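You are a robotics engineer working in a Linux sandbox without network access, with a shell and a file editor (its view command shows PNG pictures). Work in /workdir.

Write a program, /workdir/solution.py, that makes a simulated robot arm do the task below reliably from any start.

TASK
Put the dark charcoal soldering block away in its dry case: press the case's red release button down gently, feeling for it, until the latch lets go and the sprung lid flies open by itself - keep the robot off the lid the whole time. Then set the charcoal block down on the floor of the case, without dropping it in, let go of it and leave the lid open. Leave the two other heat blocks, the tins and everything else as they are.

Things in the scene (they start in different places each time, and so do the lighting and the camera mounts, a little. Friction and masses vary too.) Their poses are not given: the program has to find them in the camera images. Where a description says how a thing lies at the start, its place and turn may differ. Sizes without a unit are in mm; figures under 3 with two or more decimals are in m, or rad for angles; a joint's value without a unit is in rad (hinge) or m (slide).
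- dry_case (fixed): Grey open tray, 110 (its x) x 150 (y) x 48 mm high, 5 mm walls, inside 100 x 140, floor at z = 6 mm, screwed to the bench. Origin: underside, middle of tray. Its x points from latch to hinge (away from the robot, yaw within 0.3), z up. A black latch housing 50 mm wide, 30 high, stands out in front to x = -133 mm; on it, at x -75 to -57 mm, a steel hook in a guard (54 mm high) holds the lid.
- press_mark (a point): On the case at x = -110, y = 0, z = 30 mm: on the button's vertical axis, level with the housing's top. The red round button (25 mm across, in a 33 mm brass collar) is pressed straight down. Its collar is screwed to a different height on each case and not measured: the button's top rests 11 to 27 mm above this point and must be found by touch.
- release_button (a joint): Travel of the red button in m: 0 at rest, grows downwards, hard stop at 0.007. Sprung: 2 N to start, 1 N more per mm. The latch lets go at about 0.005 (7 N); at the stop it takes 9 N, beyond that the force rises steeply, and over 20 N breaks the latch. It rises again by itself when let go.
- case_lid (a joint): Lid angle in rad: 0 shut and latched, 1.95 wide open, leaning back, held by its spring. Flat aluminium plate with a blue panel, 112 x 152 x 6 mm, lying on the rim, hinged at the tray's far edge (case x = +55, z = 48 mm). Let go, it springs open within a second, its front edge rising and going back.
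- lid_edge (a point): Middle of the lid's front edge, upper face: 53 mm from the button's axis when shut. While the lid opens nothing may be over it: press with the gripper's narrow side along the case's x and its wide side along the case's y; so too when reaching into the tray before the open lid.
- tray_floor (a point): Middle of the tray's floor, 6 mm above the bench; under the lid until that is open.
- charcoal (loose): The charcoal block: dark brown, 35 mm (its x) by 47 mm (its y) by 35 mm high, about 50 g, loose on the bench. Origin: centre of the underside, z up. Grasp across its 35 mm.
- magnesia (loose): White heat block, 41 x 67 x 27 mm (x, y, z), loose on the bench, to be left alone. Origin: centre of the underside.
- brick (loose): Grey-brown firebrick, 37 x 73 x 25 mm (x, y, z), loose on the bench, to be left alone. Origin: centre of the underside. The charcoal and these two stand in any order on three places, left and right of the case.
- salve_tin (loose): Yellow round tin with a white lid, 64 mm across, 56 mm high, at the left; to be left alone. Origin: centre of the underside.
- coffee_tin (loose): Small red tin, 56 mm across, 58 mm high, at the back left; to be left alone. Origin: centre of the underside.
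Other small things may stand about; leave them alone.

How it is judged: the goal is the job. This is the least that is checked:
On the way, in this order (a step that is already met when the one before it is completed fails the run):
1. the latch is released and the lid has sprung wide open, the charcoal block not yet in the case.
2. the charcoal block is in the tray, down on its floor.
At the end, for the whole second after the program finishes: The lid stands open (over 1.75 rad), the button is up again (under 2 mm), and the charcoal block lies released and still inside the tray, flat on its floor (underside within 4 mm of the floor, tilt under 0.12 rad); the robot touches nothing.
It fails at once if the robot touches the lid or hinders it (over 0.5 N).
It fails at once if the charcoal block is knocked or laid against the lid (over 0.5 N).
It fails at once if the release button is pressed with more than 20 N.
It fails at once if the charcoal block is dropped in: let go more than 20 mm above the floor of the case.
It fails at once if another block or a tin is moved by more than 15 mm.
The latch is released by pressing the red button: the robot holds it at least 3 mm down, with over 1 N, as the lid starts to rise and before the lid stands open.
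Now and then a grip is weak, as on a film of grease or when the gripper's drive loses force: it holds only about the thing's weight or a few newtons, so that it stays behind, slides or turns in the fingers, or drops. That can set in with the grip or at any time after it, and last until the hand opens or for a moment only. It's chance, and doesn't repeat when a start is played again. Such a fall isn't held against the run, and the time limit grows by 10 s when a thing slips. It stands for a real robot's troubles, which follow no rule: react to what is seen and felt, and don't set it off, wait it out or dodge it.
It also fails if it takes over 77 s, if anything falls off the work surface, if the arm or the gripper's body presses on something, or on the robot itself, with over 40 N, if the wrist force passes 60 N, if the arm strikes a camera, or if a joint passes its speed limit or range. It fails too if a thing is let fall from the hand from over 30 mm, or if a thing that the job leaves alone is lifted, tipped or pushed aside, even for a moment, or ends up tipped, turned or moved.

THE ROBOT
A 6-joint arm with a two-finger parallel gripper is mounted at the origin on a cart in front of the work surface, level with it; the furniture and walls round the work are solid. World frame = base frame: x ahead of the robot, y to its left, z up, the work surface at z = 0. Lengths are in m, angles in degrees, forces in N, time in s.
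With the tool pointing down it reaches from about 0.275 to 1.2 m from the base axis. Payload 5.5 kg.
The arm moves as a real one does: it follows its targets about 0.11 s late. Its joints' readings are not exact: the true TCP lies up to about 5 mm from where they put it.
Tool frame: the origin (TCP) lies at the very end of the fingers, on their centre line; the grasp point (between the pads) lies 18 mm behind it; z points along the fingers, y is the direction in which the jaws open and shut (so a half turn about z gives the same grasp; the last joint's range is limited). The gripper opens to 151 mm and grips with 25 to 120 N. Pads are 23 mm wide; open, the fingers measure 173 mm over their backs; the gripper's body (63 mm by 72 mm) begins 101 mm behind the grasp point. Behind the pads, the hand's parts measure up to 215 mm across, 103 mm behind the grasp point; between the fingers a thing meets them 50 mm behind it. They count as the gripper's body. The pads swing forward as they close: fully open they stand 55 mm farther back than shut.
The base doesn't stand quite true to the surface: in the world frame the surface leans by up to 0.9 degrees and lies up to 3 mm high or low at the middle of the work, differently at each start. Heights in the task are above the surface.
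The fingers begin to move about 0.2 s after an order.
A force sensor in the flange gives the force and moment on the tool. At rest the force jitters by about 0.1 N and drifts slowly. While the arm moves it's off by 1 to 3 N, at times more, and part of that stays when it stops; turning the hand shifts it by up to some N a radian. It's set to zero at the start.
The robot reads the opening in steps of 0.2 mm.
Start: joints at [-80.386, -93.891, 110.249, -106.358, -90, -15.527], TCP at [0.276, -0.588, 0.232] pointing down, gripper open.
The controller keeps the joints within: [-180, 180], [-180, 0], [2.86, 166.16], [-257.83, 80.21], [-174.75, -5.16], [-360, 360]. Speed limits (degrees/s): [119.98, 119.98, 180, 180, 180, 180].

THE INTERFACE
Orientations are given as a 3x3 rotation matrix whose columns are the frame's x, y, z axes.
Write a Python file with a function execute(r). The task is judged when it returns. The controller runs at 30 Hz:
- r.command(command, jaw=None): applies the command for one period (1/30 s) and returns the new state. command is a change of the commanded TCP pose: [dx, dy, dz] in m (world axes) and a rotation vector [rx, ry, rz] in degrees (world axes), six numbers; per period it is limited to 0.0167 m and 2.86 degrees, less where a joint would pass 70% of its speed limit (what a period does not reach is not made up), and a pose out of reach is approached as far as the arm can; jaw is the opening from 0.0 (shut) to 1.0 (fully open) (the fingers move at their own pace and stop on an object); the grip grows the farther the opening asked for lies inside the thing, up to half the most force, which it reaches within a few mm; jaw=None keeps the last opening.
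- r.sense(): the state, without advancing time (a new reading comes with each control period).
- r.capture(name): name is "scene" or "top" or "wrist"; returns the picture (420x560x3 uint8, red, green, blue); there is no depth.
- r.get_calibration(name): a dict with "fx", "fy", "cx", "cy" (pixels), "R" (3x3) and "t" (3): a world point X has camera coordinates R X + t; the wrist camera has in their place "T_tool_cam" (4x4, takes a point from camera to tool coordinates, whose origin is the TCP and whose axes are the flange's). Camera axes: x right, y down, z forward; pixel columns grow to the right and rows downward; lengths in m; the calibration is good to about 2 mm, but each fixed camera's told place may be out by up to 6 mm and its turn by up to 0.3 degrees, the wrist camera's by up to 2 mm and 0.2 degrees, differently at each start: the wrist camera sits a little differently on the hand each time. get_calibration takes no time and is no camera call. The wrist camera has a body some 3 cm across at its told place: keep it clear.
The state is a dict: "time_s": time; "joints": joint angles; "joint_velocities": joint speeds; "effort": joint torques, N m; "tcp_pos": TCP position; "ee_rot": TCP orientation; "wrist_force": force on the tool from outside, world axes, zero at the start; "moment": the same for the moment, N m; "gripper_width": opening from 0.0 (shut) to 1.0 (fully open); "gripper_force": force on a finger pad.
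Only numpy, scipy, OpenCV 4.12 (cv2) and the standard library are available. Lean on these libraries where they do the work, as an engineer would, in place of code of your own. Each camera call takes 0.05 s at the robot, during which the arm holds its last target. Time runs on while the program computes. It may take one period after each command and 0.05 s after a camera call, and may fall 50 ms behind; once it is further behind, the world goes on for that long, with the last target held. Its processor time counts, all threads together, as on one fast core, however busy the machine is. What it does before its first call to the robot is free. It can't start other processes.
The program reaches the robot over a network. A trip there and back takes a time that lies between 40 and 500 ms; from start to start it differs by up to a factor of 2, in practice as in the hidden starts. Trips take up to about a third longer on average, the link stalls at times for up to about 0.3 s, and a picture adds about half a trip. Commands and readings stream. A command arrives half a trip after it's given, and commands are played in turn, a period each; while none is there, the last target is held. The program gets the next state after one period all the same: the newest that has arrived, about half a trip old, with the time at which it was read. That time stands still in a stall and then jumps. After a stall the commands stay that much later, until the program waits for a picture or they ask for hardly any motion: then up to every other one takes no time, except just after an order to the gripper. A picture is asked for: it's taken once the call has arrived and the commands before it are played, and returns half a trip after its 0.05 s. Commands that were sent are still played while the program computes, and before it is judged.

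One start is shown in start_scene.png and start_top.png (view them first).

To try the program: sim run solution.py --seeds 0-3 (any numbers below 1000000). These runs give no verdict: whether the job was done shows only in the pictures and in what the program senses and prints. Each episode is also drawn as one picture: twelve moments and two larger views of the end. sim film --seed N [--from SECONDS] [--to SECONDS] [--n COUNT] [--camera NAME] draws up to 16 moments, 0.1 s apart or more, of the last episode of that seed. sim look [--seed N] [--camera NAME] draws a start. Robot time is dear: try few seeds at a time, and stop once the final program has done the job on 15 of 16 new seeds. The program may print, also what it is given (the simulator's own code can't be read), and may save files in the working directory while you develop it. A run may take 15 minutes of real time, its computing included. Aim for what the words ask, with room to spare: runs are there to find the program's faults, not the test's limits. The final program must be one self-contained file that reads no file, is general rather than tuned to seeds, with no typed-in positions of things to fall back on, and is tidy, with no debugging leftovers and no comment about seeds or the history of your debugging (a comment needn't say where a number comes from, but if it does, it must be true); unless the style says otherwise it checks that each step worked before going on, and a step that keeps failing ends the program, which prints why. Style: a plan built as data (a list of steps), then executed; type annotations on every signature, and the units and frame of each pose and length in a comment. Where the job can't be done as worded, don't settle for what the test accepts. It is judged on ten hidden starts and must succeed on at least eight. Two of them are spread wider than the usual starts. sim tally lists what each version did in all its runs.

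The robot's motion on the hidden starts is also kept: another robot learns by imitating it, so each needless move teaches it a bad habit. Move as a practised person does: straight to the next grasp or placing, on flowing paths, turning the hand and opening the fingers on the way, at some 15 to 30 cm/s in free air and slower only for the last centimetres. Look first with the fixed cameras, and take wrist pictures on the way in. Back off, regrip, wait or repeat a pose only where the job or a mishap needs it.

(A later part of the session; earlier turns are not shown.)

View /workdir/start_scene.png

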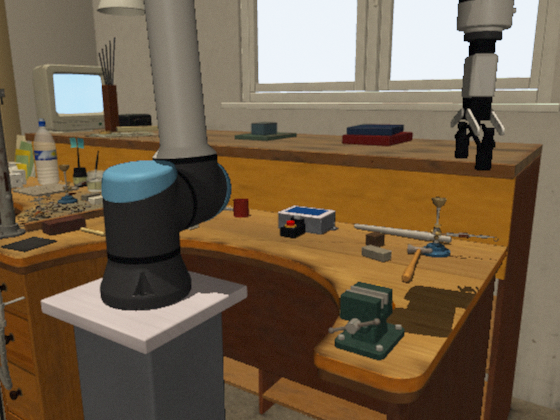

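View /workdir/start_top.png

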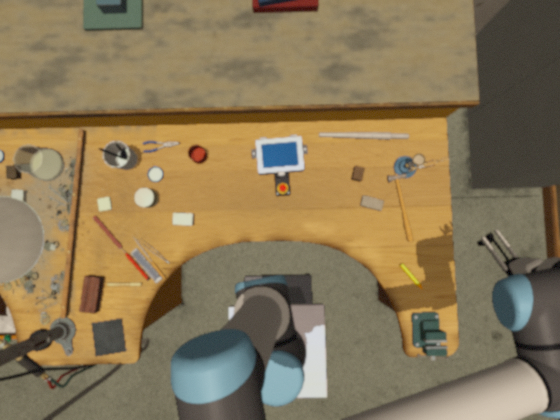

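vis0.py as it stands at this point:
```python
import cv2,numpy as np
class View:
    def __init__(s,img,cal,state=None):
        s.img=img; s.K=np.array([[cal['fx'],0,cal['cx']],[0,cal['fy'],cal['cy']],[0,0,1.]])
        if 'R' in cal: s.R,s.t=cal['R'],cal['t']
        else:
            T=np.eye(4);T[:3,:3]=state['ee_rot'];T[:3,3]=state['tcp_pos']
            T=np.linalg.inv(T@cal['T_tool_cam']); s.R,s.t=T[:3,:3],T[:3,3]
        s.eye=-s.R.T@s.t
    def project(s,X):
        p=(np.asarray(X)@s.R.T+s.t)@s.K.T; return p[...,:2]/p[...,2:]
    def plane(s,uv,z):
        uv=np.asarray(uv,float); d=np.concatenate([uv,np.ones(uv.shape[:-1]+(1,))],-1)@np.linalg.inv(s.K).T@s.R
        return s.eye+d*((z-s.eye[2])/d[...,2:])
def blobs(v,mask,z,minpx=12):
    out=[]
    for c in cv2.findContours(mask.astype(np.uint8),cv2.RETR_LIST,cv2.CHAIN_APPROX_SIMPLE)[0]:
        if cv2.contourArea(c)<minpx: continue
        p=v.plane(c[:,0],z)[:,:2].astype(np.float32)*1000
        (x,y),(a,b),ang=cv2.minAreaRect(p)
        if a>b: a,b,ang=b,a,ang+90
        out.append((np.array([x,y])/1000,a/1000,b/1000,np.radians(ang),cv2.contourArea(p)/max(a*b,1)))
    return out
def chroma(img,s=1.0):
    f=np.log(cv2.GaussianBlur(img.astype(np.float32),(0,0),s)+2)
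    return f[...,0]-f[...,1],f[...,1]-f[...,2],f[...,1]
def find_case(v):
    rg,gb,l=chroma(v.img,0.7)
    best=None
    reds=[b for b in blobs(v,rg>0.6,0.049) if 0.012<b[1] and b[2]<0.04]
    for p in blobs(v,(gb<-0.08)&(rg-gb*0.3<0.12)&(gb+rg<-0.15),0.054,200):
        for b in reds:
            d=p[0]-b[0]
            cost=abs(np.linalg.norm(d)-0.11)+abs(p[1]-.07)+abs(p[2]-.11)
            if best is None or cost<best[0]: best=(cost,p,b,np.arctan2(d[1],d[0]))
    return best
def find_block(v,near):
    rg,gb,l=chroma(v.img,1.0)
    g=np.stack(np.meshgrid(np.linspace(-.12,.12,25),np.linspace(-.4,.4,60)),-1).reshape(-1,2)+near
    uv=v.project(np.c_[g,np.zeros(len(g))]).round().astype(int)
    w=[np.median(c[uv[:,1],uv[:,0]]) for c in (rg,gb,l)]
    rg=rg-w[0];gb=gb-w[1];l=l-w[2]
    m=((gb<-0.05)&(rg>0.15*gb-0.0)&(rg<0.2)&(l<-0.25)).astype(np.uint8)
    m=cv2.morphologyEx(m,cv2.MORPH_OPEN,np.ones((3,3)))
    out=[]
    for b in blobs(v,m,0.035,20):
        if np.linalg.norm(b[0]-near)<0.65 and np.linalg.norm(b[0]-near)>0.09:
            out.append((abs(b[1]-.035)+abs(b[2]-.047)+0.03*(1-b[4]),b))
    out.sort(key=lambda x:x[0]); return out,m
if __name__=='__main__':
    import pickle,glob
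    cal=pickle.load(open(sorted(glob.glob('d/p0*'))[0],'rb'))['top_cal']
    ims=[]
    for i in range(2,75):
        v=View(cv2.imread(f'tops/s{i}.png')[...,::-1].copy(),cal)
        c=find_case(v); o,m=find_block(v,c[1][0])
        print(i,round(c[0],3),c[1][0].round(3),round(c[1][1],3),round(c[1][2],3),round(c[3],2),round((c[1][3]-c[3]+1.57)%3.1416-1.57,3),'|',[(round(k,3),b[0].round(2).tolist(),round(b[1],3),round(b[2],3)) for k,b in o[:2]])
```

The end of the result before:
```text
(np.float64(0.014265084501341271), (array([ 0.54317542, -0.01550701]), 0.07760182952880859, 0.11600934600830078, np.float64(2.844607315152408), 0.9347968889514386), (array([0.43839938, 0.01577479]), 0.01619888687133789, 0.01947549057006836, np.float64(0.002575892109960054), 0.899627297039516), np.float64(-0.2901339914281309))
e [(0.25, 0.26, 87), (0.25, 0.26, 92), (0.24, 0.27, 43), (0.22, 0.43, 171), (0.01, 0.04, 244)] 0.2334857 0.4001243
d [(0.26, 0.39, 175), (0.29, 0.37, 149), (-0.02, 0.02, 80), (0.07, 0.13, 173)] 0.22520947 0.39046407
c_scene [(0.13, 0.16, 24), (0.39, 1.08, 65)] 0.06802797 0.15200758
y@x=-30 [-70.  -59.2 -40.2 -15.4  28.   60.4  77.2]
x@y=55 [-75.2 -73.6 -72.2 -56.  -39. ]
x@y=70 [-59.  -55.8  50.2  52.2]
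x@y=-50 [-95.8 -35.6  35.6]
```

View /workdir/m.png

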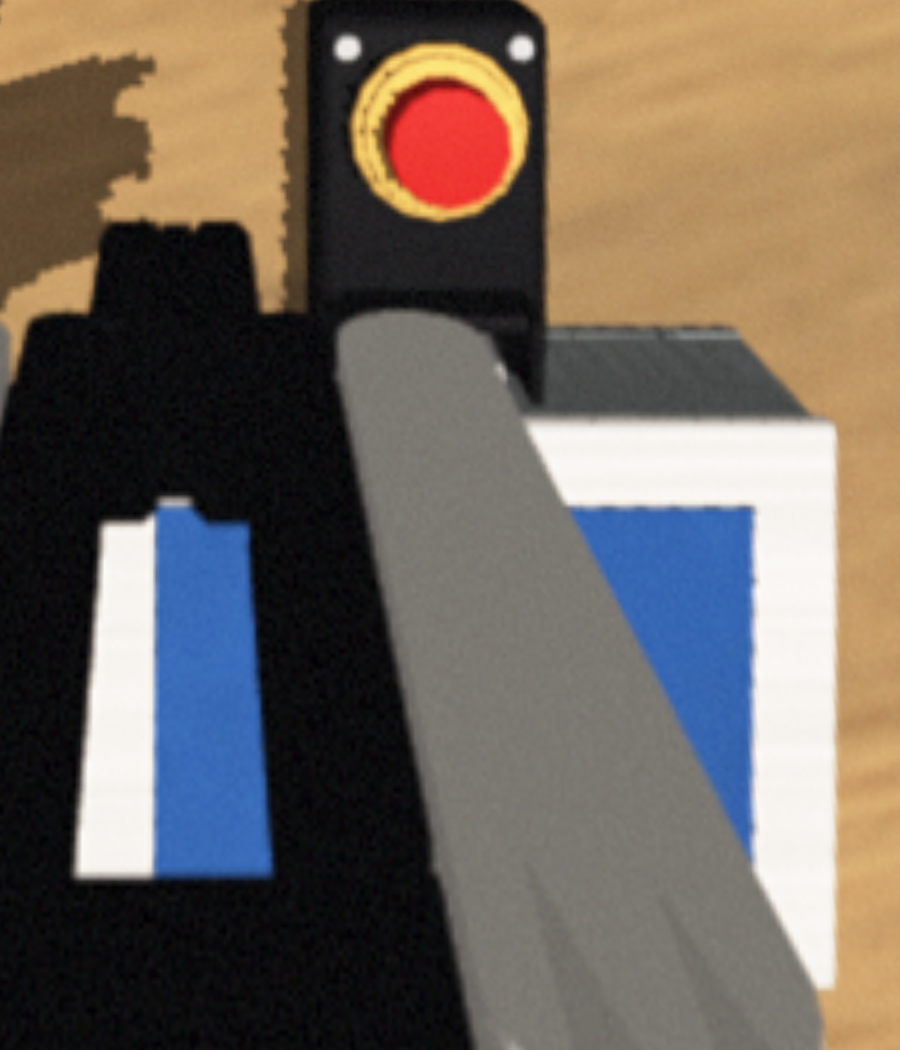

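```bash
cd /workdir; cat > solution.py <<'E'
"""Open the dry case by its release button and set the charcoal block down inside.

Lengths are in m, angles in rad, forces in N and times in s. A pose is the array
[x, y, z, yaw] in the world frame. The hand always points down; its pose is the TCP's
position and the heading of the tool's x axis, the side on which the wrist camera sits.
That side is kept towards the robot, away from the lid and from the back of the bench.
"""
from __future__ import annotations

from collections import Counter
from dataclasses import dataclass
from itertools import product
from typing import Any, Callable, NamedTuple, Sequence

import cv2
import numpy as np
from scipy.optimize import least_squares
from scipy.spatial.transform import Rotation

Array = np.ndarray
State = dict[str, Any]

# The case (m, case frame: origin under the middle of the tray, x from latch to hinge).
BUTTON_X = -0.110
BUTTON_TOP = (0.041, 0.057)             # lowest and highest z of the button's top
FLOOR_Z = 0.006
LID_Z = 0.054                           # upper face of the shut lid
PANEL_X = -0.001                        # middle of the blue panel
PANEL_SIZE = (0.0784, 0.1186)           # x, y
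HINGE = np.array([0.055, 0.0, 0.048])
LID_OPEN = 1.95                         # rad
TRAY_INSIDE = (-0.050, 0.050, -0.070, 0.070)    # areas are x from, x to, y from, y to
OPEN_LID_AREA = (0.075, 0.103, -0.076, 0.076)   # the open lid at the finger links' height
SOLID_AREAS = ((-0.055, 0.055, -0.075, 0.075), (-0.133, -0.055, -0.025, 0.025))
SET_DOWN_X = -0.008                     # a little in front of the middle, away from the lid

# The block (m, its own frame: origin in the middle of the underside).
BLOCK_SIZE = np.array([0.035, 0.047, 0.035])
BLOCK_EDGE_RADIUS = 0.002

# The hand (m, tool frame).
JAW_STROKE = 0.151
LINK_LENGTH = 0.080                     # the pads swing on links of this length
PAD_WIDTH = 0.023
FINGER_THICKNESS = 0.011
LINK_OVERHANG = 0.032                   # how far the links stand out beyond the pads' faces
FINGER_ROOM = 0.010                     # gap between an open pad and the block
SQUEEZE = 0.002                         # how far inside the block the jaws are ordered

# Heights of the TCP above the bench (m).
CASE_VIEW_Z = 0.170
SEARCH_Z = 0.170
TRAVEL_Z = 0.090
GRASP_Z = 0.012
CASE_VIEW_ASIDE = 0.190                 # m along the case's y: the hand then hides no lid

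# Motion.
PERIOD = 1 / 30                         # s
SPEED = 0.28                            # m/s
TURN_RATE = np.radians(70)              # rad/s
PRESS_DEPTH = 0.0062                    # m below the touch: past the latch, short of the stop
MAX_TRIES = 4


class StepFailed(Exception):
    """A step's check did not pass."""


# ---------------------------------------------------------------- geometry

def to_world(pose: Array, points: Any) -> Array:
    """Points (m) given in the frame of `pose`, in the world frame."""
    return Rotation.from_euler("z", pose[3]).apply(points) + pose[:3]


def to_local(pose: Array, points: Any) -> Array:
    """World points (m) in the frame of `pose`."""
    return Rotation.from_euler("z", -pose[3]).apply(np.asarray(points) - pose[:3])


def grid(xs: Any, ys: Any, zs: Any) -> Array:
    """All combinations of the coordinates, one point per row."""
    return np.array(list(product(xs, ys, zs)), float)


def nearest_turn(yaw: float, reference: float) -> float:
    """`yaw` plus the number of half turns that brings it closest to `reference` (rad)."""
    return reference + (yaw - reference + np.pi / 2) % np.pi - np.pi / 2


def distance_to(area: Sequence[float], points: Array) -> Array:
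    """Level distance (m) of points from an area in the same frame; 0 inside it."""
    xy = points[..., :2]
    return np.linalg.norm(xy - np.clip(xy, area[0::2], area[1::2]), axis=-1)


def block_core(size: Array) -> Array:
    """Corners (m, from the block's centre) of the block less its rounded edges."""
    return grid((-1, 1), (-1, 1), (-1, 1)) * (size / 2 - BLOCK_EDGE_RADIUS)


def pad_setback(opening: float) -> float:
    """How far (m) the finger tips stand behind the TCP at an opening (m)."""
    return LINK_LENGTH - np.sqrt(LINK_LENGTH ** 2 - (opening / 2) ** 2)


# ---------------------------------------------------------------- vision

@dataclass
class View:
    """A picture with its camera: a world point X (m) lies at `rot` X + `shift` in it."""
    image: Array
    intrinsics: Array
    rot: Array
    shift: Array

    def depth(self, points: Array) -> Array:
        """Distance (m) of world points along the optical axis."""
        return points @ self.rot[2] + self.shift[2]

    def project(self, points: Array) -> Array:
        """Pixels (column, row) of world points (m)."""
        rays = (points @ self.rot.T + self.shift) @ self.intrinsics.T
        return rays[:, :2] / rays[:, 2:]

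    def on_plane(self, pixels: Array, z: float) -> Array:
        """World points (m) seen at `pixels` on the level plane at world height `z`."""
        eye = -self.rot.T @ self.shift
        rays = np.c_[pixels, np.ones(len(pixels))] @ np.linalg.inv(self.intrinsics).T @ self.rot
        return eye + rays * (z - eye[2]) / rays[:, 2:]

    def colours_at(self, points: Array) -> Array:
        """Smoothed colours of those world points (m) that lie in the picture."""
        pixels = self.project(points).round().astype(int)
        pixels = pixels[((pixels >= 0) & (pixels < self.image.shape[1::-1])).all(axis=1)]
        return cv2.blur(self.image, (3, 3))[pixels[:, 1], pixels[:, 0]]


class Blob(NamedTuple):
    """The rectangle round a patch of a picture, laid on a level plane."""
    centre: Array       # x, y in m, world frame
    size: Array         # short side, long side in m
    yaw: float          # heading of the short side in rad, world frame
    fill: float         # share of the rectangle that the patch covers


class Fit(NamedTuple):
    """The parameters of a fitted shape and the share of its outline that was found."""
    params: Array
    support: float


def tints(colours: Array) -> tuple[Array, Array]:
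    """Redness log(R/G) and yellowness log(G/B); shadows hardly change either."""
    logs = np.log(np.maximum(colours, 0) + 2)
    return logs[..., 0] - logs[..., 1], logs[..., 1] - logs[..., 2]


def find_blobs(view: View, mask: Array, z: float) -> list[Blob]:
    """The patches of a mask, taken to lie at world height `z` (m)."""
    mask = cv2.morphologyEx(mask.astype(np.uint8), cv2.MORPH_OPEN, np.ones((3, 3)))
    blobs = []
    for contour in cv2.findContours(mask, cv2.RETR_LIST, cv2.CHAIN_APPROX_SIMPLE)[0]:
        if cv2.contourArea(contour) < 10:
            continue
        outline = (1000 * view.on_plane(contour[:, 0], z)[:, :2]).astype(np.float32)  # mm
        centre, sides, angle = cv2.minAreaRect(outline)
        yaw = np.radians(angle if sides[0] <= sides[1] else angle + 90)
        fill = cv2.contourArea(outline) / (sides[0] * sides[1])
        blobs.append(Blob(np.array(centre) / 1000, np.sort(sides) / 1000, yaw, fill))
    return blobs


def detect_case(view: View) -> Array | None:
    """Rough world pose of the shut case: a blue panel with a red button in front of it."""
    red, yellow = tints(cv2.GaussianBlur(view.image, (0, 0), 0.7))
    panels = find_blobs(view, (yellow < -0.08) & (red + yellow < -0.15), LID_Z)
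    buttons = [blob for blob in find_blobs(view, red > 0.6, np.mean(BUTTON_TOP))
               if 0.008 < blob.size[0] and blob.size[1] < 0.040]
    best, least = None, 0.04
    for panel, button in product(panels, buttons):
        axis = panel.centre - button.centre
        misfit = abs(np.linalg.norm(axis) + BUTTON_X) + np.abs(panel.size - PANEL_SIZE).sum()
        if misfit < least:
            best, least = np.r_[panel.centre, 0.0, np.arctan2(axis[1], axis[0])], misfit
    return best


def wood_colour(view: View, around: Array, reach: float) -> Array:
    """Median colour of the bench within `reach` (m) of a world position (m)."""
    steps = np.linspace(-reach, reach, 25)
    colours = view.colours_at(grid(steps / 2, steps, [0.0]) + around)
    red, yellow = tints(colours)
    return np.median(colours[(red > 0.12) & (yellow > 0.25)], axis=0)


def detect_blocks(view: View, wood: Array, bench_z: float) -> list[Array]:
    """Rough world poses of the dark brown patches of the block's size, best first."""
    smooth = cv2.GaussianBlur(view.image, (0, 0), 1.2)
    red, yellow = tints(smooth)
    wood_red, wood_yellow = tints(wood)
    mask = ((yellow > 0.3 * wood_yellow) & (yellow < 0.9 * wood_yellow)
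            & (red > 0.72 * wood_red) & (red < wood_red + 0.2)
            & (red - wood_red > 0.25 * (yellow - wood_yellow))
            & (smooth[..., 1] < 0.8 * wood[1]))
    ranked = []
    for blob in find_blobs(view, mask, bench_z + BLOCK_SIZE[2]):
        misfit = np.abs(blob.size - BLOCK_SIZE[:2]).sum() + 0.03 * (1 - blob.fill)
        if misfit < 0.035 and blob.size[0] > 0.022:
            ranked.append((misfit, np.r_[blob.centre, bench_z, blob.yaw]))
    return [pose for _, pose in sorted(ranked, key=lambda entry: entry[0])]


def outline_samples(pixels: Array) -> tuple[Array, Array]:
    """Samples on the hull of projected corners: weights of the corners, outward normals."""
    hull = cv2.convexHull(pixels.astype(np.float32), returnPoints=False)[:, 0]
    weights, normals = [], []
    for first, second in zip(hull, np.roll(hull, -1)):
        side = pixels[second] - pixels[first]
        length = np.linalg.norm(side)
        for share in np.arange(3, length - 2, 4) / length:
            weight = np.zeros(len(pixels))
            weight[[first, second]] = 1 - share, share
            weights.append(weight)
            normals.append(np.array([side[1], -side[0]]) / length)
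    return np.array(weights), np.array(normals)


def find_edges(view: View, pixels: Array, normals: Array, colour: Array,
               reach: float) -> tuple[Array, Array]:
    """Where along each normal (pixels) the hue changes from `colour`, and whether it does."""
    offsets = np.arange(-reach - 3, reach + 3.1, 0.5)
    tangents = normals[:, ::-1] * (1, -1)
    strips = np.zeros((len(pixels), len(offsets), 3), np.float32)
    for along in np.linspace(-2, 2, 5):
        spots = (pixels + along * tangents)[:, None] + offsets[:, None] * normals[:, None]
        strips += cv2.remap(view.image, spots.astype(np.float32), None, cv2.INTER_LINEAR) / 5
    # The part of each colour that no brighter or darker shade of `colour` explains.
    hue = colour / np.linalg.norm(colour)
    foreign = np.linalg.norm(np.cross(strips, hue), axis=2)
    contrast = np.minimum(foreign / (np.linalg.norm(strips, axis=2) + 5), 0.08)
    windows = np.lib.stride_tricks.sliding_window_view(contrast, 13, axis=1)
    rise = windows[..., 7:].mean(axis=2) - windows[..., :6].mean(axis=2)
    rows, peak = np.arange(len(pixels)), rise.argmax(axis=1)
    # The edge lies where half of the change is done.
    near = np.lib.stride_tricks.sliding_window_view(strips, 13, axis=1)[rows, peak]
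    inner, outer = near[..., :2].mean(axis=2), near[..., -2:].mean(axis=2)
    change = np.cross(np.cross(hue, outer - inner), hue)
    done = np.einsum("nc,nck->nk", change, near - inner[..., None])
    done = np.clip(done / ((change ** 2).sum(axis=1, keepdims=True) + 1e-6), 0, 1)
    return offsets[peak + 6] + 0.5 * (0.5 - done).sum(axis=1), rise[rows, peak] > 0.02


def fit_outline(view: View, corners: Callable[[Array], Array], start: Array, spread: Array,
                radius: float = 0.0) -> Fit:
    """Fit a convex body of one hue to its outline in the picture.

    `corners` maps the parameters to world points (m), round which the body extends by
    `radius` (m); `spread` is how far each parameter is expected to lie from `start`.
    """
    params, support = start, 0.0
    for reach in (10, 6, 3, 2):
        points = corners(params)
        inside = view.colours_at((points + points.mean(axis=0)) / 2)
        if len(inside) < len(points):
            return Fit(start, 0.0)
        colour = np.median(inside / (inside.sum(axis=1, keepdims=True) + 1), axis=0) + 1e-6
        weights, normals = outline_samples(view.project(points))

        def outline(values: Array) -> Array:
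            samples = weights @ corners(values)
            swell = radius * view.intrinsics[0, 0] / view.depth(samples)
            return view.project(samples) + swell[:, None] * normals

        expected = outline(params)
        offsets, found = find_edges(view, expected, normals, colour, reach)
        edges = expected + offsets[:, None] * normals

        def misses(values: Array) -> Array:
            return ((outline(values) - edges) * normals).sum(axis=1)[found]

        def residuals(values: Array) -> Array:
            return np.r_[misses(values), 0.5 * (values - start) / spread]

        params = least_squares(residuals, params, x_scale=spread, loss="cauchy",
                               f_scale=reach / 4, max_nfev=8).x
        support = np.count_nonzero(np.abs(misses(params)) < 1.2) / len(found)
    return Fit(params, support)


def fit_case(view: View, rough: Array) -> Fit:
    """World pose of the shut case from the outline of its blue panel."""
    panel = grid((-0.5, 0.5), (-0.5, 0.5), [0.0]) * (*PANEL_SIZE, 0) + (PANEL_X, 0, LID_Z)
    return fit_outline(view, lambda pose: to_world(pose, panel), rough,
                       np.array([0.02, 0.02, 0.01, 0.1]))


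def fit_block(view: View, rough: Array) -> Fit:
    """World pose of the block lying flat; a rough pose may have its sides mixed up."""
    core = block_core(BLOCK_SIZE) + (0, 0, BLOCK_SIZE[2] / 2)
    fits = []
    for turn in (0, np.pi / 2, np.pi / 4, -np.pi / 4):
        fits.append(fit_outline(view, lambda pose: to_world(pose, core), rough + (0, 0, 0, turn),
                                np.array([0.02, 0.02, 0.005, 0.5]), BLOCK_EDGE_RADIUS))
        if fits[-1].support > 0.8:
            break
    return max(fits, key=lambda fit: fit.support)


def held_corners(size: Array, seat: Array) -> Array:
    """Core of the held block (m, in the frame of the hand's pose).

    `seat` is its centre's x, y, z (m) in that frame and its tilt (rad) about the jaws' axis.
    """
    return Rotation.from_euler("y", seat[3]).apply(block_core(size)) + seat[:3]


def fit_held_block(view: View, hand: Array, size: Array, seat: Array) -> Fit:
    """How the block sits between the pads now, given how it sat when it was gripped."""
    fits = []
    for slide, tilt in ((0, 0), (0.012, 0), (0.006, 0.5), (0.006, -0.5)):   # m, rad
        fits.append(fit_outline(view, lambda values: to_world(hand, held_corners(size, values)),
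                                seat + (0, 0, -slide, tilt),
                                np.array([0.004, 0.003, 0.006, 0.1]), BLOCK_EDGE_RADIUS))
        if fits[-1].support > 0.7:
            break
    return max(fits, key=lambda fit: fit.support)


def lid_stands_open(view: View, case: Array) -> bool:
    """Whether the lid's grey and black underside hides the wood behind the case."""
    lid = grid(np.linspace(-0.095, -0.055, 5), np.linspace(-0.055, 0.055, 9), [0.0])
    swung = Rotation.from_euler("y", LID_OPEN).apply(lid) + HINGE
    _, yellow = tints(view.colours_at(to_world(case, swung)))
    return bool(np.mean(yellow < 0.45) > 0.85)


# ---------------------------------------------------------------- motion

def stroke(start: Array, goal: Array, pull: Array | None = None) -> Array:
    """Smooth displacement from one world pose to another, one row per period.

    `pull` (x, y in m, world frame) bows the path: it shifts the control point of a
    quadratic Bezier curve away from the middle of the straight line.
    """
    change = goal - start
    bow = np.zeros(4) if pull is None else np.r_[pull, 0.0, 0.0]
    length = np.hypot(np.linalg.norm(change[:3]), np.linalg.norm(bow))
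    cruise = max(length / SPEED, abs(change[3]) / TURN_RATE, PERIOD)
    ramp = min(0.3 + 1.2 * cruise, 0.6)
    speeds = np.convolve(np.ones(int(np.ceil(cruise / PERIOD))),
                         np.hanning(round(ramp / PERIOD) + 2)[1:-1])
    done = (np.cumsum(speeds) / speeds.sum())[:, None]
    return done * change + 2 * done * (1 - done) * bow


def blend(strokes: Sequence[Array], overlap: float = 0.4) -> Array:
    """Join strokes so that each sets off `overlap` seconds before the one before it ends."""
    path = strokes[0]
    for part in strokes[1:]:
        shared = min(round(overlap / PERIOD), len(path), len(part))
        path = np.pad(path, ((0, len(part) - shared), (0, 0)), mode="edge")
        path[-len(part):] += part
    return path


def pull_round_lid(case: Array, start: Array, goal: Array) -> Array:
    """The least bow (x, y in m, world frame) that keeps a stroke clear of the open lid."""
    ends = to_local(case, [start[:3], goal[:3]])
    wanted = min(0.085, distance_to(OPEN_LID_AREA, ends).min() - 0.002)
    corner = np.array([ends[:, 0].min(), max(ends[:, 1], key=abs), 0.0])
    for share in np.linspace(0, 2, 9):
        pull = share * (to_world(case, corner) - (start + goal)[:3] / 2)[:2]
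        path = to_local(case, (start + stroke(start, goal, pull))[:, :3])
        if distance_to(OPEN_LID_AREA, path).min() >= wanted:
            break
    return pull


class Arm:
    """The robot, with the hand's commanded world pose and the newest state."""

    def __init__(self, robot: Any) -> None:
        self.robot = robot
        self.state: State = robot.sense()
        heading = self.state["ee_rot"][:, 0]
        self.pose = np.r_[self.state["tcp_pos"], np.arctan2(heading[1], heading[0])]
        self.jaw: float | None = None

    @property
    def height(self) -> float:
        """Measured world height of the TCP (m)."""
        return self.state["tcp_pos"][2]

    @property
    def opening(self) -> float:
        """Measured opening of the jaws (m)."""
        return self.state["gripper_width"] * JAW_STROKE

    @property
    def push(self) -> float:
        """Upward force on the tool (N), with the sensor's offset."""
        return self.state["wrist_force"][2]

    @property
    def pad_force(self) -> float:
        """Force on a finger pad (N)."""
        return self.state["gripper_force"]

    def set_opening(self, opening: float) -> None:
        """Order an opening (m) with the commands that follow."""
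        self.jaw = opening / JAW_STROKE

    def tick(self, pose: Array) -> None:
        """Command a world pose for one period."""
        change = pose - self.pose
        self.state = self.robot.command([*change[:3], 0.0, 0.0, np.degrees(change[3])], self.jaw)
        self.pose = pose

    def at_height(self, z: float) -> Array:
        """The commanded pose at world height `z` (m)."""
        return np.r_[self.pose[:2], z, self.pose[3]]

    def wait(self, seconds: float, until: Callable[[], bool] = lambda: False) -> bool:
        """Hold still for at most `seconds`; tell whether `until` came true."""
        for _ in range(round(seconds / PERIOD)):
            if until():
                return True
            self.tick(self.pose)
        return until()

    def follow(self, path: Array, alarm: Callable[[], bool] = lambda: False) -> bool:
        """Play displacements from the present pose; on `alarm` brake and return False."""
        for pose in self.pose + path:
            step = pose - self.pose
            self.tick(pose)
            if alarm():
                for share in np.linspace(0.8, 0.2, 4):
                    self.tick(self.pose + share * step)
                return False
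        return True

    def descend(self, path: Array) -> None:
        """Play displacements that lead down; back off and fail if the hand meets anything."""
        unloaded = self.push
        for pose in self.pose + path:
            self.tick(pose)
            if self.push - unloaded > 12.0:
                self.tick(self.at_height(min(self.height + 0.003, self.pose[2] + 0.015)))
                raise StepFailed("the hand met something on its way down")

    def feel_down(self, lowest: float, speed: float, lead: float,
                  touching: Callable[[], bool] = lambda: False) -> float | None:
        """Sink at `speed` (m/s) until a touch; return the last world height (m) without one.

        The command never runs more than `lead` (m) ahead of the last height reported free,
        which bounds the force however late the readings come. None: no touch by `lowest`.
        """
        free, pushes = self.height, [self.push]
        for _ in range(round(10 / PERIOD)):
            z = min(self.pose[2], max(self.pose[2] - speed * PERIOD, free - lead, lowest))
            self.tick(self.at_height(z))
            if touching() or self.push - np.median(pushes[-20:]) > 3.5:
                return free
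            free = self.height
            pushes.append(self.push)
            if free < lowest + 0.0003:
                break
        return None

    def look(self, camera: str) -> View:
        """Take a picture."""
        image = self.robot.capture(camera).astype(np.float32)
        self.state = self.robot.sense()
        cal = self.robot.get_calibration(camera)
        intrinsics = np.array([[cal["fx"], 0, cal["cx"]], [0, cal["fy"], cal["cy"]], [0, 0, 1]])
        if camera != "wrist":
            return View(image, intrinsics, np.asarray(cal["R"]), np.asarray(cal["t"]))
        self.wait(0.6, lambda: np.linalg.norm(self.state["tcp_pos"] - self.pose[:3]) < 0.001)
        tool = np.eye(4)
        tool[:3, :3], tool[:3, 3] = self.state["ee_rot"], self.state["tcp_pos"]
        to_camera = np.linalg.inv(tool @ cal["T_tool_cam"])
        return View(image, intrinsics, to_camera[:3, :3], to_camera[:3, 3])


# ---------------------------------------------------------------- the steps

@dataclass
class Job:
    """What is known so far."""
    arm: Arm
    case: Array | None = None           # world pose
    block: Array | None = None          # world pose at which it lies, or is thought to
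    held_size: Array | None = None      # m, the gripped block along the hand's x, y, z
    seat: Array | None = None           # the gripped block in the hand, see held_corners
    grip: float = 0.0                   # m, the jaws' opening on the block
    stowed: bool = False                # the block was last seen flat on the tray's floor

    def over_case(self, x: float, y: float, z: float) -> Array:
        """World pose of the hand at a point (m, case frame), narrow side along the case's x."""
        return np.r_[to_world(self.case, (x, y, z)), self.case[3] - np.pi]

    def in_tray(self, pose: Array) -> bool:
        """Whether a world pose lies within the tray's walls."""
        return bool(distance_to(TRAY_INSIDE, to_local(self.case, pose[:3])) == 0)

    def travel(self, goal: Array) -> Array:
        """Displacements that rise to travel height and lead round the lid to a world pose."""
        start = self.arm.pose
        raised = self.arm.at_height(max(start[2], self.case[2] + TRAVEL_Z))
        across = stroke(raised, goal, pull_round_lid(self.case, raised, goal))
        return blend([stroke(start, raised), across]) if raised[2] - start[2] > 0.005 else (
            stroke(start, goal, pull_round_lid(self.case, start, goal)))

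    def block_lost(self) -> bool:
        """Whether the jaws have closed past the block; if so, note where it will have fallen."""
        if self.arm.opening > self.grip - SQUEEZE / 2:
            return False
        self.block = np.r_[self.arm.state["tcp_pos"][:2], self.case[2], self.block[3]]
        return True


def survey(job: Job) -> None:
    """Find the case and the block roughly with the top camera."""
    view = job.arm.look("top")
    job.case = detect_case(view)
    if job.case is None:
        raise StepFailed("no shut case in the top picture")
    job.block = block_from_above(job, view)


def block_from_above(job: Job, view: View) -> Array:
    """Rough world pose of the block in a picture that shows the bench round the case."""
    for pose in detect_blocks(view, wood_colour(view, job.case[:3], 0.35), job.case[2]):
        local = to_local(job.case, pose[:3])
        if np.linalg.norm(local) < 0.7 and distance_to(SOLID_AREAS[1], local) > 0.01:
            return pose
    raise StepFailed("no charcoal block in the picture")


def sight_case(job: Job) -> None:
    """On the way to the button, shut the fingers and measure the case with the wrist camera."""
    arm = job.arm
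    side = np.sign(to_local(job.case, arm.pose[:3])[1])
    arm.set_opening(0.0)
    arm.follow(stroke(arm.pose, job.over_case(BUTTON_X, side * CASE_VIEW_ASIDE, CASE_VIEW_Z)))
    view = arm.look("wrist")
    rough = detect_case(view)
    fit = fit_case(view, job.case if rough is None else rough)
    if fit.support < 0.6 or np.linalg.norm(fit.params[:3] - job.case[:3]) > 0.04:
        raise StepFailed("the wrist camera does not see the lid where it should be")
    job.case = fit.params
    job.block[2] = job.case[2]


def press_button(job: Job) -> None:
    """Feel for the button, press it past the latch and hold it until the lid has sprung open."""
    arm = job.arm
    high = job.over_case(BUTTON_X, 0.0, TRAVEL_Z)
    low = job.over_case(BUTTON_X, 0.0, BUTTON_TOP[1] + 0.005)
    arm.descend(blend([stroke(arm.pose, high), stroke(high, low)]))
    top = arm.feel_down(job.case[2] + BUTTON_TOP[0] - 0.006, speed=0.015, lead=0.0035,
                        touching=lambda: arm.pad_force > 0.3)
    if top is None:
        raise StepFailed("the button was not felt")
    unloaded = arm.push - 2 * arm.pad_force       # the two shut fingers share the load
    if not arm.follow(stroke(arm.pose, arm.at_height(top - PRESS_DEPTH)),
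                      lambda: arm.push - unloaded > 14.0):
        arm.tick(arm.at_height(top))
        raise StepFailed("the button does not give")
    for glance in range(16):
        arm.wait(0.2)
        if lid_stands_open(arm.look("scene"), job.case):
            return
        if glance >= 3 and arm.push - unloaded < 9.5:
            arm.tick(arm.at_height(arm.pose[2] - 0.0003))
    raise StepFailed("the lid did not spring open")


def grasp_for(job: Job) -> tuple[Array, Array]:
    """The hand's world pose over the block and the block's size (m) along the hand's axes.

    The grasp is across the block's narrow side unless the case leaves more room the other way.
    """
    options = []
    for turn, size in ((np.pi / 2, BLOCK_SIZE[[1, 0, 2]]), (0.0, BLOCK_SIZE)):
        yaw = nearest_turn(job.block[3] + turn, job.case[3] - np.pi)
        hand = np.r_[job.block[:2], job.case[2] + TRAVEL_Z, yaw]
        face = size[1] / 2 + FINGER_ROOM
        back, link = face + FINGER_THICKNESS, face + LINK_OVERHANG
        fingers, links = (
            to_local(job.case, to_world(hand, grid((-PAD_WIDTH / 2, 0, PAD_WIDTH / 2), ys, [0])))
            for ys in ((-back, -face, face, back), np.linspace(-link, link, 7)))
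        room = min(distance_to(OPEN_LID_AREA, links).min() - 0.005,
                   *(distance_to(area, fingers).min() for area in SOLID_AREAS))
        options.append((min(room, 0.002), hand, size))
    _, hand, size = max(options, key=lambda option: option[0])
    return hand, size


def measure_block(job: Job) -> None:
    """Measure the block, which lies near where it is thought to, with the wrist camera."""
    view = job.arm.look("wrist")
    ground = job.case[2] + (FLOOR_Z if job.in_tray(job.block) else 0.0)
    seen = detect_blocks(view, wood_colour(view, np.r_[job.block[:2], ground], 0.2), ground)
    for rough in [*seen[:2], np.r_[job.block[:2], ground, job.block[3]]]:
        fit = fit_block(view, rough)
        if fit.support > 0.6 and abs(fit.params[2] - ground) < 0.012:
            job.block = fit.params
            job.stowed = job.in_tray(job.block)
            return
    raise StepFailed("the wrist camera does not see the block lying flat")


def sight_block(job: Job) -> None:
    """Go over the block, turning and opening the hand on the way, and measure it."""
    if job.in_tray(job.block):
        hand, size = job.over_case(SET_DOWN_X, 0.0, TRAVEL_Z), BLOCK_SIZE
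    else:
        hand, size = grasp_for(job)
    path = job.travel(hand)
    off_button = round(0.3 / PERIOD)
    job.arm.follow(path[:off_button])
    job.arm.set_opening(size[1] + 2 * FINGER_ROOM)
    job.arm.follow(path[off_button:] - path[off_button - 1])
    measure_block(job)


def search_block(job: Job) -> None:
    """After a mishap, look for the block from higher up, and failing that from aside."""
    arm = job.arm
    arm.set_opening(BLOCK_SIZE[1] + 2 * FINGER_ROOM)
    arm.follow(job.travel(arm.at_height(job.case[2] + SEARCH_Z)))
    view = arm.look("wrist")
    for pose in detect_blocks(view, wood_colour(view, job.block[:3], 0.3), job.case[2]):
        if distance_to(SOLID_AREAS[1], to_local(job.case, pose[:3])) > 0.01:
            job.block = pose
            return
    side = -1.0 if to_local(job.case, job.block[:3])[1] > -0.05 else 1.0
    arm.follow(job.travel(job.over_case(BUTTON_X - 0.04, side * CASE_VIEW_ASIDE, SEARCH_Z)))
    job.block = block_from_above(job, arm.look("top"))


def grasp_block(job: Job) -> None:
    """Line up with the block on the way down and close the fingers on it."""
    arm = job.arm
    hand, size = grasp_for(job)
    grip = np.r_[hand[:2], job.block[2] + GRASP_Z, hand[3]]
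    arm.set_opening(size[1] + 2 * FINGER_ROOM)
    arm.descend(blend([stroke(arm.pose, hand), stroke(hand, grip)], overlap=0.3))
    arm.set_opening(size[1] - SQUEEZE)
    gripped = arm.wait(1.2, lambda: arm.pad_force > 10.0 and arm.opening < size[1] + 0.001)
    if not gripped:
        raise StepFailed(f"no firm grip: {arm.pad_force:.1f} N at {1000 * arm.opening:.1f} mm")
    job.grip, job.held_size = arm.opening, size
    job.seat = np.array([0.0, 0.0, size[2] / 2 - GRASP_Z, 0.0])


def carry_block(job: Job) -> None:
    """Lift the block and bring it over the tray."""
    if not job.arm.follow(job.travel(job.over_case(SET_DOWN_X, 0.0, TRAVEL_Z)), job.block_lost):
        raise StepFailed("the block slipped out of the fingers")


def set_block_down(job: Job) -> None:
    """See how the block sits in the hand, lower it until the floor is felt and let go."""
    arm = job.arm
    job.block = np.r_[arm.pose[:2], job.case[2], arm.pose[3] + np.pi / 2]
    fit = fit_held_block(arm.look("wrist"), arm.pose, job.held_size, job.seat)
    if job.block_lost():
        raise StepFailed("the block slipped out of the fingers")
    shifted = abs(fit.params[2] - job.seat[2]) > 0.004 or abs(fit.params[3]) > 0.1
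    seat, margin = (fit.params, 0.008 if shifted else 0.004) if fit.support > 0.45 else (
        job.seat, 0.020)
    underside = held_corners(job.held_size, seat)[:, 2].min() - BLOCK_EDGE_RADIUS
    floor = job.case[2] + FLOOR_Z
    unloaded, firm = arm.push, arm.pad_force
    arm.follow(stroke(arm.pose, arm.at_height(floor - underside + margin)),
               lambda: job.block_lost() or arm.pad_force < firm / 2 or arm.push - unloaded > 8)
    touch = arm.feel_down(floor + 0.003, speed=0.005, lead=0.001,
                          touching=lambda: job.block_lost() or arm.push - unloaded > 8)
    if job.block_lost():
        raise StepFailed("the block slipped out of the fingers")
    if touch is not None:
        arm.tick(arm.at_height(max(touch, arm.pose[2])))
    opening = job.held_size[1] + 2 * FINGER_ROOM
    arm.set_opening(opening)
    if not arm.wait(1.5, lambda: arm.opening > opening - FINGER_ROOM):
        raise StepFailed("the fingers did not open")


def withdraw(job: Job) -> None:
    """Rise out of the tray and check that the block lies flat in it and the lid stands open."""
    job.arm.follow(stroke(job.arm.pose, job.arm.at_height(job.case[2] + TRAVEL_Z)))
    measure_block(job)
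    if not job.stowed:
        raise StepFailed("the block is not in the tray")


# ---------------------------------------------------------------- the plan

class Step(NamedTuple):
    """A step of the plan and the steps that follow its success and its failure."""
    action: Callable[[Job], None]
    then: Callable[[Job], None] | None
    otherwise: Callable[[Job], None]


PLAN = [
    Step(survey, then=sight_case, otherwise=survey),
    Step(sight_case, then=press_button, otherwise=survey),
    Step(press_button, then=sight_block, otherwise=press_button),
    Step(sight_block, then=grasp_block, otherwise=search_block),
    Step(grasp_block, then=carry_block, otherwise=sight_block),
    Step(carry_block, then=set_block_down, otherwise=sight_block),
    Step(set_block_down, then=withdraw, otherwise=sight_block),
    Step(withdraw, then=None, otherwise=search_block),
    Step(search_block, then=sight_block, otherwise=search_block),
]


def execute(r: Any) -> None:
    """Run the plan until the block is seen lying in the tray or a step keeps failing."""
    job = Job(Arm(r))
    steps = {step.action: step for step in PLAN}
    failures: Counter[str] = Counter()
    step: Step | None = PLAN[0]
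    while step is not None and not job.stowed:
        name = step.action.__name__
        try:
            step.action(job)
        except StepFailed as reason:
            failures[name] += 1
            print(f"{name} failed: {reason}")
            if failures[name] >= MAX_TRIES:
                print(f"Giving up: {name} failed {MAX_TRIES} times.")
                return
            step = steps[step.otherwise]
        else:
            step = steps.get(step.then)
    print("Done: the charcoal block lies in the open case.")
E
cat > rec.py <<'E'

import pickle as _pk, time as _t
_exec=execute
class _R:
    def __init__(s,r): s.r=r; s.log=[]; s.pics=[]; s.ev=[]
    def sense(s): return s.r.sense()
    def get_calibration(s,n): return s.r.get_calibration(n)
    def capture(s,n): return s.r.capture(n)
    def command(s,c,j=None):
        st=s.r.command(c,j); s.log.append((c,j,st,s.cur)); return st
def execute(r):
    R=_R(r); R.cur=''
    g=globals()
    def wrapfit(n):
        f=g[n]
        def w(*a):
            t=_t.process_time(); o=f(*a)
            R.ev.append((n,len(R.pics)-1,a[1:],tuple(o)))
            print('  ',n,(o.params*[1000,1000,1000,57.3]).round(1),round(o.support,2),f'{_t.process_time()-t:.3f}s'); return o
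        g[n]=w
    for n in('fit_case','fit_block','fit_held_block'): wrapfit(n)
    lk=Arm.look
    def look(s,c):
        v=lk(s,c); R.pics.append((c,R.cur,v.image.astype(np.uint8),v.intrinsics,v.rot,v.shift,s.pose.copy())); return v
    Arm.look=look
    fd=Arm.feel_down
    def feel(s,*a,**k):
        z=s.pose[2];t=s.state['time_s'];o=fd(s,*a,**k); print('   feel from',round(z*1000,1),'touch',o and round(o*1000,1),'dt',round(s.state['time_s']-t,2),'pad',round(s.pad_force,1)); return o
    Arm.feel_down=feel
    m={}
    for st in PLAN:
        def mk(f):
            def w(job):
                R.cur=f.__name__; print(f.__name__,round(job.arm.state['time_s'],2),end=' | ' ); f(job)
            w.__name__=f.__name__; return w
        m[st.action]=mk(st.action)
    PLAN[:]=[Step(m[s.action],m.get(s.then),m[s.otherwise]) for s in PLAN]
    try: _exec(R)
    finally:
        fn=f'd/r{_t.time_ns()%10**11}.pkl'; print(fn)
        _pk.dump((R.log,R.pics,R.ev),open(fn,'wb'))
E
cat > t0.py <<'E'
import pickle,numpy as np,time,cv2,glob
import solution as S, vis0
np.set_printoptions(suppress=True,precision=4)
def V(im,cal,s=None):
    v=vis0.View(im,cal,s); return S.View(im.astype(np.float32),v.K,v.R,v.t)
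log,pics=pickle.load(open('d/ex0.pkl','rb'))
P=lambda k:V(*pics[k][:3])
case=S.detect_case(P('top0'));print(case)
print(S.fit_case(P('a2'),case))
for k in 'ef':
    v=P(k);w=S.wood_colour(v,np.array([.515,.34,0]),.2);t=time.time();b=S.detect_blocks(v,w,0);print(w,b,time.time()-t)
    t=time.time();print(S.fit_block(v,b[0]),time.time()-t)
print(S.lid_stands_open(P('c_scene'),case))
o=pickle.load(open(sorted(glob.glob('d/p0*'))[0],'rb'));cal=o['top_cal']
print(S.lid_stands_open(V(o['scene'],o['scene_cal']),S.detect_case(V(o['top'],cal))))
for i in range(2,75):
    im=cv2.imread(f'tops/s{i}.png')[...,::-1].copy();v=V(im,cal)
    j=S.Job(None,S.detect_case(v));b=S.block_from_above(j,v);j.block=b
    ref=vis0.find_block(vis0.View(im,cal),j.case[:2])[0][0][1]
    n=len(S.detect_blocks(v,S.wood_colour(v,j.case[:3],.35),0))
    e=np.linalg.norm(b[:2]-ref[0]);a=S.nearest_turn(b[3]-ref[3],0)
    if e>0.003 or abs(a)>.2 or n>1 or S.grasp_for(j)[1][1]>.04: print(i,n,round(e,3),round(a,2),S.grasp_for(j)[1],S.to_local(j.case,b[:3]))
E
python3 t0.py
```

```text
[ 0.5432 -0.0155  0.     -0.2901]
Fit(params=array([ 0.5486, -0.0218, -0.0013, -0.3321]), support=np.float64(0.06))
[189.8889 148.5556  98.7778] [array([0.514 , 0.3408, 0.    , 1.8642])] 0.009865999221801758
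Fit(params=array([ 0.5178,  0.3422, -0.0013,  1.8718]), support=np.float64(1.0)) 0.026067018508911133
[199.     157.4444 105.2222] [array([0.5131, 0.3412, 0.    , 1.8936])] 0.006963968276977539
Fit(params=array([ 0.5187,  0.3425, -0.0038,  1.8777]), support=np.float64(1.0)) 0.03449273109436035
True
False
2 2 0.0 -0.02 [0.047 0.035 0.035] [ 0.0588 -0.3035  0.    ]
3 2 0.001 -0.04 [0.047 0.035 0.035] [-0.1561 -0.198   0.    ]
4 2 0.0 0.0 [0.047 0.035 0.035] [ 0.1233 -0.1703  0.    ]
5 2 0.0 0.0 [0.047 0.035 0.035] [-0.0868 -0.1316  0.    ]
6 2 0.0 0.14 [0.047 0.035 0.035] [ 0.0483 -0.3298  0.    ]
8 2 0.0 -0.06 [0.047 0.035 0.035] [-0.2143 -0.4009  0.    ]
9 2 0.0 0.12 [0.047 0.035 0.035] [-0.0453  0.2582  0.    ]
10 3 0.001 -0.35 [0.047 0.035 0.035] [-0.1937 -0.1839  0.    ]
11 2 0.001 -0.0 [0.047 0.035 0.035] [-0.2263  0.2476  0.    ]
12 2 0.001 0.38 [0.047 0.035 0.035] [-0.0835 -0.2139  0.    ]
13 3 0.0 0.2 [0.047 0.035 0.035] [ 0.1344 -0.2488  0.    ]
14 5 0.001 -0.0 [0.047 0.035 0.035] [-0.0435 -0.2888  0.    ]
15 3 0.001 0.0 [0.047 0.035 0.035] [-0.0259 -0.4335  0.    ]
16 2 0.001 0.16 [0.047 0.035 0.035] [-0.0728 -0.2131  0.    ]
17 2 0.001 -0.0 [0.047 0.035 0.035] [-0.1979  0.303   0.    ]
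18 6 0.0 0.14 [0.047 0.035 0.035] [-0.069 -0.354  0.   ]
19 2 0.001 0.0 [0.047 0.035 0.035] [-0.2316  0.2483  0.    ]
20 2 0.001 -0.0 [0.047 0.035 0.035] [-0.1662  0.3086  0.    ]
21 2 0.001 0.0 [0.047 0.035 0.035] [-0.1616  0.1728  0.    ]
22 3 0.002 -0.19 [0.047 0.035 0.035] [-0.0235  0.2753  0.    ]
23 3 0.0 0.0 [0.047 0.035 0.035] [-0.1793  0.3507  0.    ]
24 4 0.001 -0.0 [0.047 0.035 0.035] [ 0.0921 -0.3123  0.    ]
25 3 0.001 -0.0 [0.047 0.035 0.035] [-0.0894 -0.2657  0.    ]
26 2 0.0 -0.19 [0.047 0.035 0.035] [-0.1129  0.3919  0.    ]
27 2 0.001 -0.14 [0.047 0.035 0.035] [-0.183   0.3421  0.    ]
28 3 0.0 -0.0 [0.047 0.035 0.035] [ 0.0683 -0.1773  0.    ]
29 2 0.002 -0.01 [0.047 0.035 0.035] [-0.116  -0.2151  0.    ]
30 4 0.0 -0.0 [0.047 0.035 0.035] [ 0.049  -0.2748  0.    ]
31 2 0.002 0.19 [0.047 0.035 0.035] [-0.0939 -0.2364  0.    ]
32 4 0.001 0.14 [0.047 0.035 0.035] [-0.1685 -0.2777  0.    ]
33 3 0.001 0.0 [0.047 0.035 0.035] [-0.074 -0.41   0.   ]
34 4 0.001 0.13 [0.047 0.035 0.035] [-0.0783 -0.3496  0.    ]
35 2 0.001 -0.19 [0.047 0.035 0.035] [-0.0617  0.1878  0.    ]
36 3 0.0 0.03 [0.047 0.035 0.035] [-0.1396  0.2041  0.    ]
37 2 0.001 0.14 [0.047 0.035 0.035] [-0.0813 -0.2595  0.    ]
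38 2 0.0 -0.0 [0.047 0.035 0.035] [-0.1514 -0.3251  0.    ]
39 4 0.001 0.16 [0.047 0.035 0.035] [ 0.0308 -0.3298  0.    ]
40 2 0.0 -0.0 [0.047 0.035 0.035] [-0.1686  0.1852  0.    ]
41 5 0.001 0.0 [0.047 0.035 0.035] [-0.0322 -0.2571  0.    ]
42 5 0.001 -0.01 [0.047 0.035 0.035] [-0.0855 -0.2123  0.    ]
43 2 0.001 -0.0 [0.047 0.035 0.035] [-0.1734 -0.2496  0.    ]
44 2 0.0 -0.06 [0.047 0.035 0.035] [-0.0763 -0.1796  0.    ]
45 2 0.002 0.01 [0.047 0.035 0.035] [-0.0546  0.2131  0.    ]
46 2 0.0 -0.06 [0.047 0.035 0.035] [-0.2052 -0.2218  0.    ]
47 2 0.001 -0.19 [0.047 0.035 0.035] [-0.025  -0.2836  0.    ]
48 2 0.002 -0.0 [0.047 0.035 0.035] [-0.1496 -0.1692  0.    ]
49 2 0.002 -0.0 [0.047 0.035 0.035] [-0.0552 -0.3951  0.    ]
50 4 0.0 -0.0 [0.047 0.035 0.035] [-0.3131 -0.2725  0.    ]
51 3 0.0 0.0 [0.047 0.035 0.035] [-0.0474 -0.2475  0.    ]
52 2 0.001 0.0 [0.047 0.035 0.035] [-0.0718  0.1864  0.    ]
53 2 0.0 0.0 [0.047 0.035 0.035] [-0.1762 -0.2285  0.    ]
54 2 0.001 -0.0 [0.047 0.035 0.035] [-0.0198  0.2719  0.    ]
55 2 0.001 -0.05 [0.047 0.035 0.035] [ 0.0935 -0.4327  0.    ]
56 2 0.0 -0.0 [0.047 0.035 0.035] [-0.1186 -0.1783  0.    ]
57 2 0.0 0.0 [0.047 0.035 0.035] [-0.0383 -0.2208  0.    ]
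58 2 0.001 -0.07 [0.047 0.035 0.035] [-0.1427  0.1494  0.    ]
59 2 0.001 -0.2 [0.047 0.035 0.035] [ 0.1181 -0.3523  0.    ]
60 3 0.001 0.0 [0.047 0.035 0.035] [-0.0477 -0.2473  0.    ]
61 3 0.001 -0.02 [0.047 0.035 0.035] [-0.1372 -0.2224  0.    ]
62 2 0.0 0.01 [0.047 0.035 0.035] [ 0.0553 -0.4391  0.    ]
63 3 0.0 -0.15 [0.047 0.035 0.035] [ 0.0671 -0.2864  0.    ]
64 2 0.0 0.0 [0.047 0.035 0.035] [-0.0262 -0.2382  0.    ]
65 2 0.002 0.0 [0.047 0.035 0.035] [ 0.0816 -0.3924  0.    ]
66 3 0.0 0.0 [0.047 0.035 0.035] [-0.1131 -0.3054  0.    ]
68 3 0.0 0.06 [0.047 0.035 0.035] [-0.0667 -0.4268  0.    ]
69 2 0.0 0.0 [0.047 0.035 0.035] [-0.022  -0.3437  0.    ]
70 3 0.002 0.25 [0.047 0.035 0.035] [-0.0215 -0.4264  0.    ]
71 2 0.001 0.18 [0.047 0.035 0.035] [-0.1204  0.3722  0.    ]
72 2 0.002 -0.0 [0.047 0.035 0.035] [ 0.0854 -0.2066  0.    ]
73 2 0.001 -0.2 [0.047 0.035 0.035] [-0.0773  0.3811  0.    ]
74 2 0.001 0.07 [0.047 0.035 0.035] [-0.0985 -0.1894  0.    ]
```

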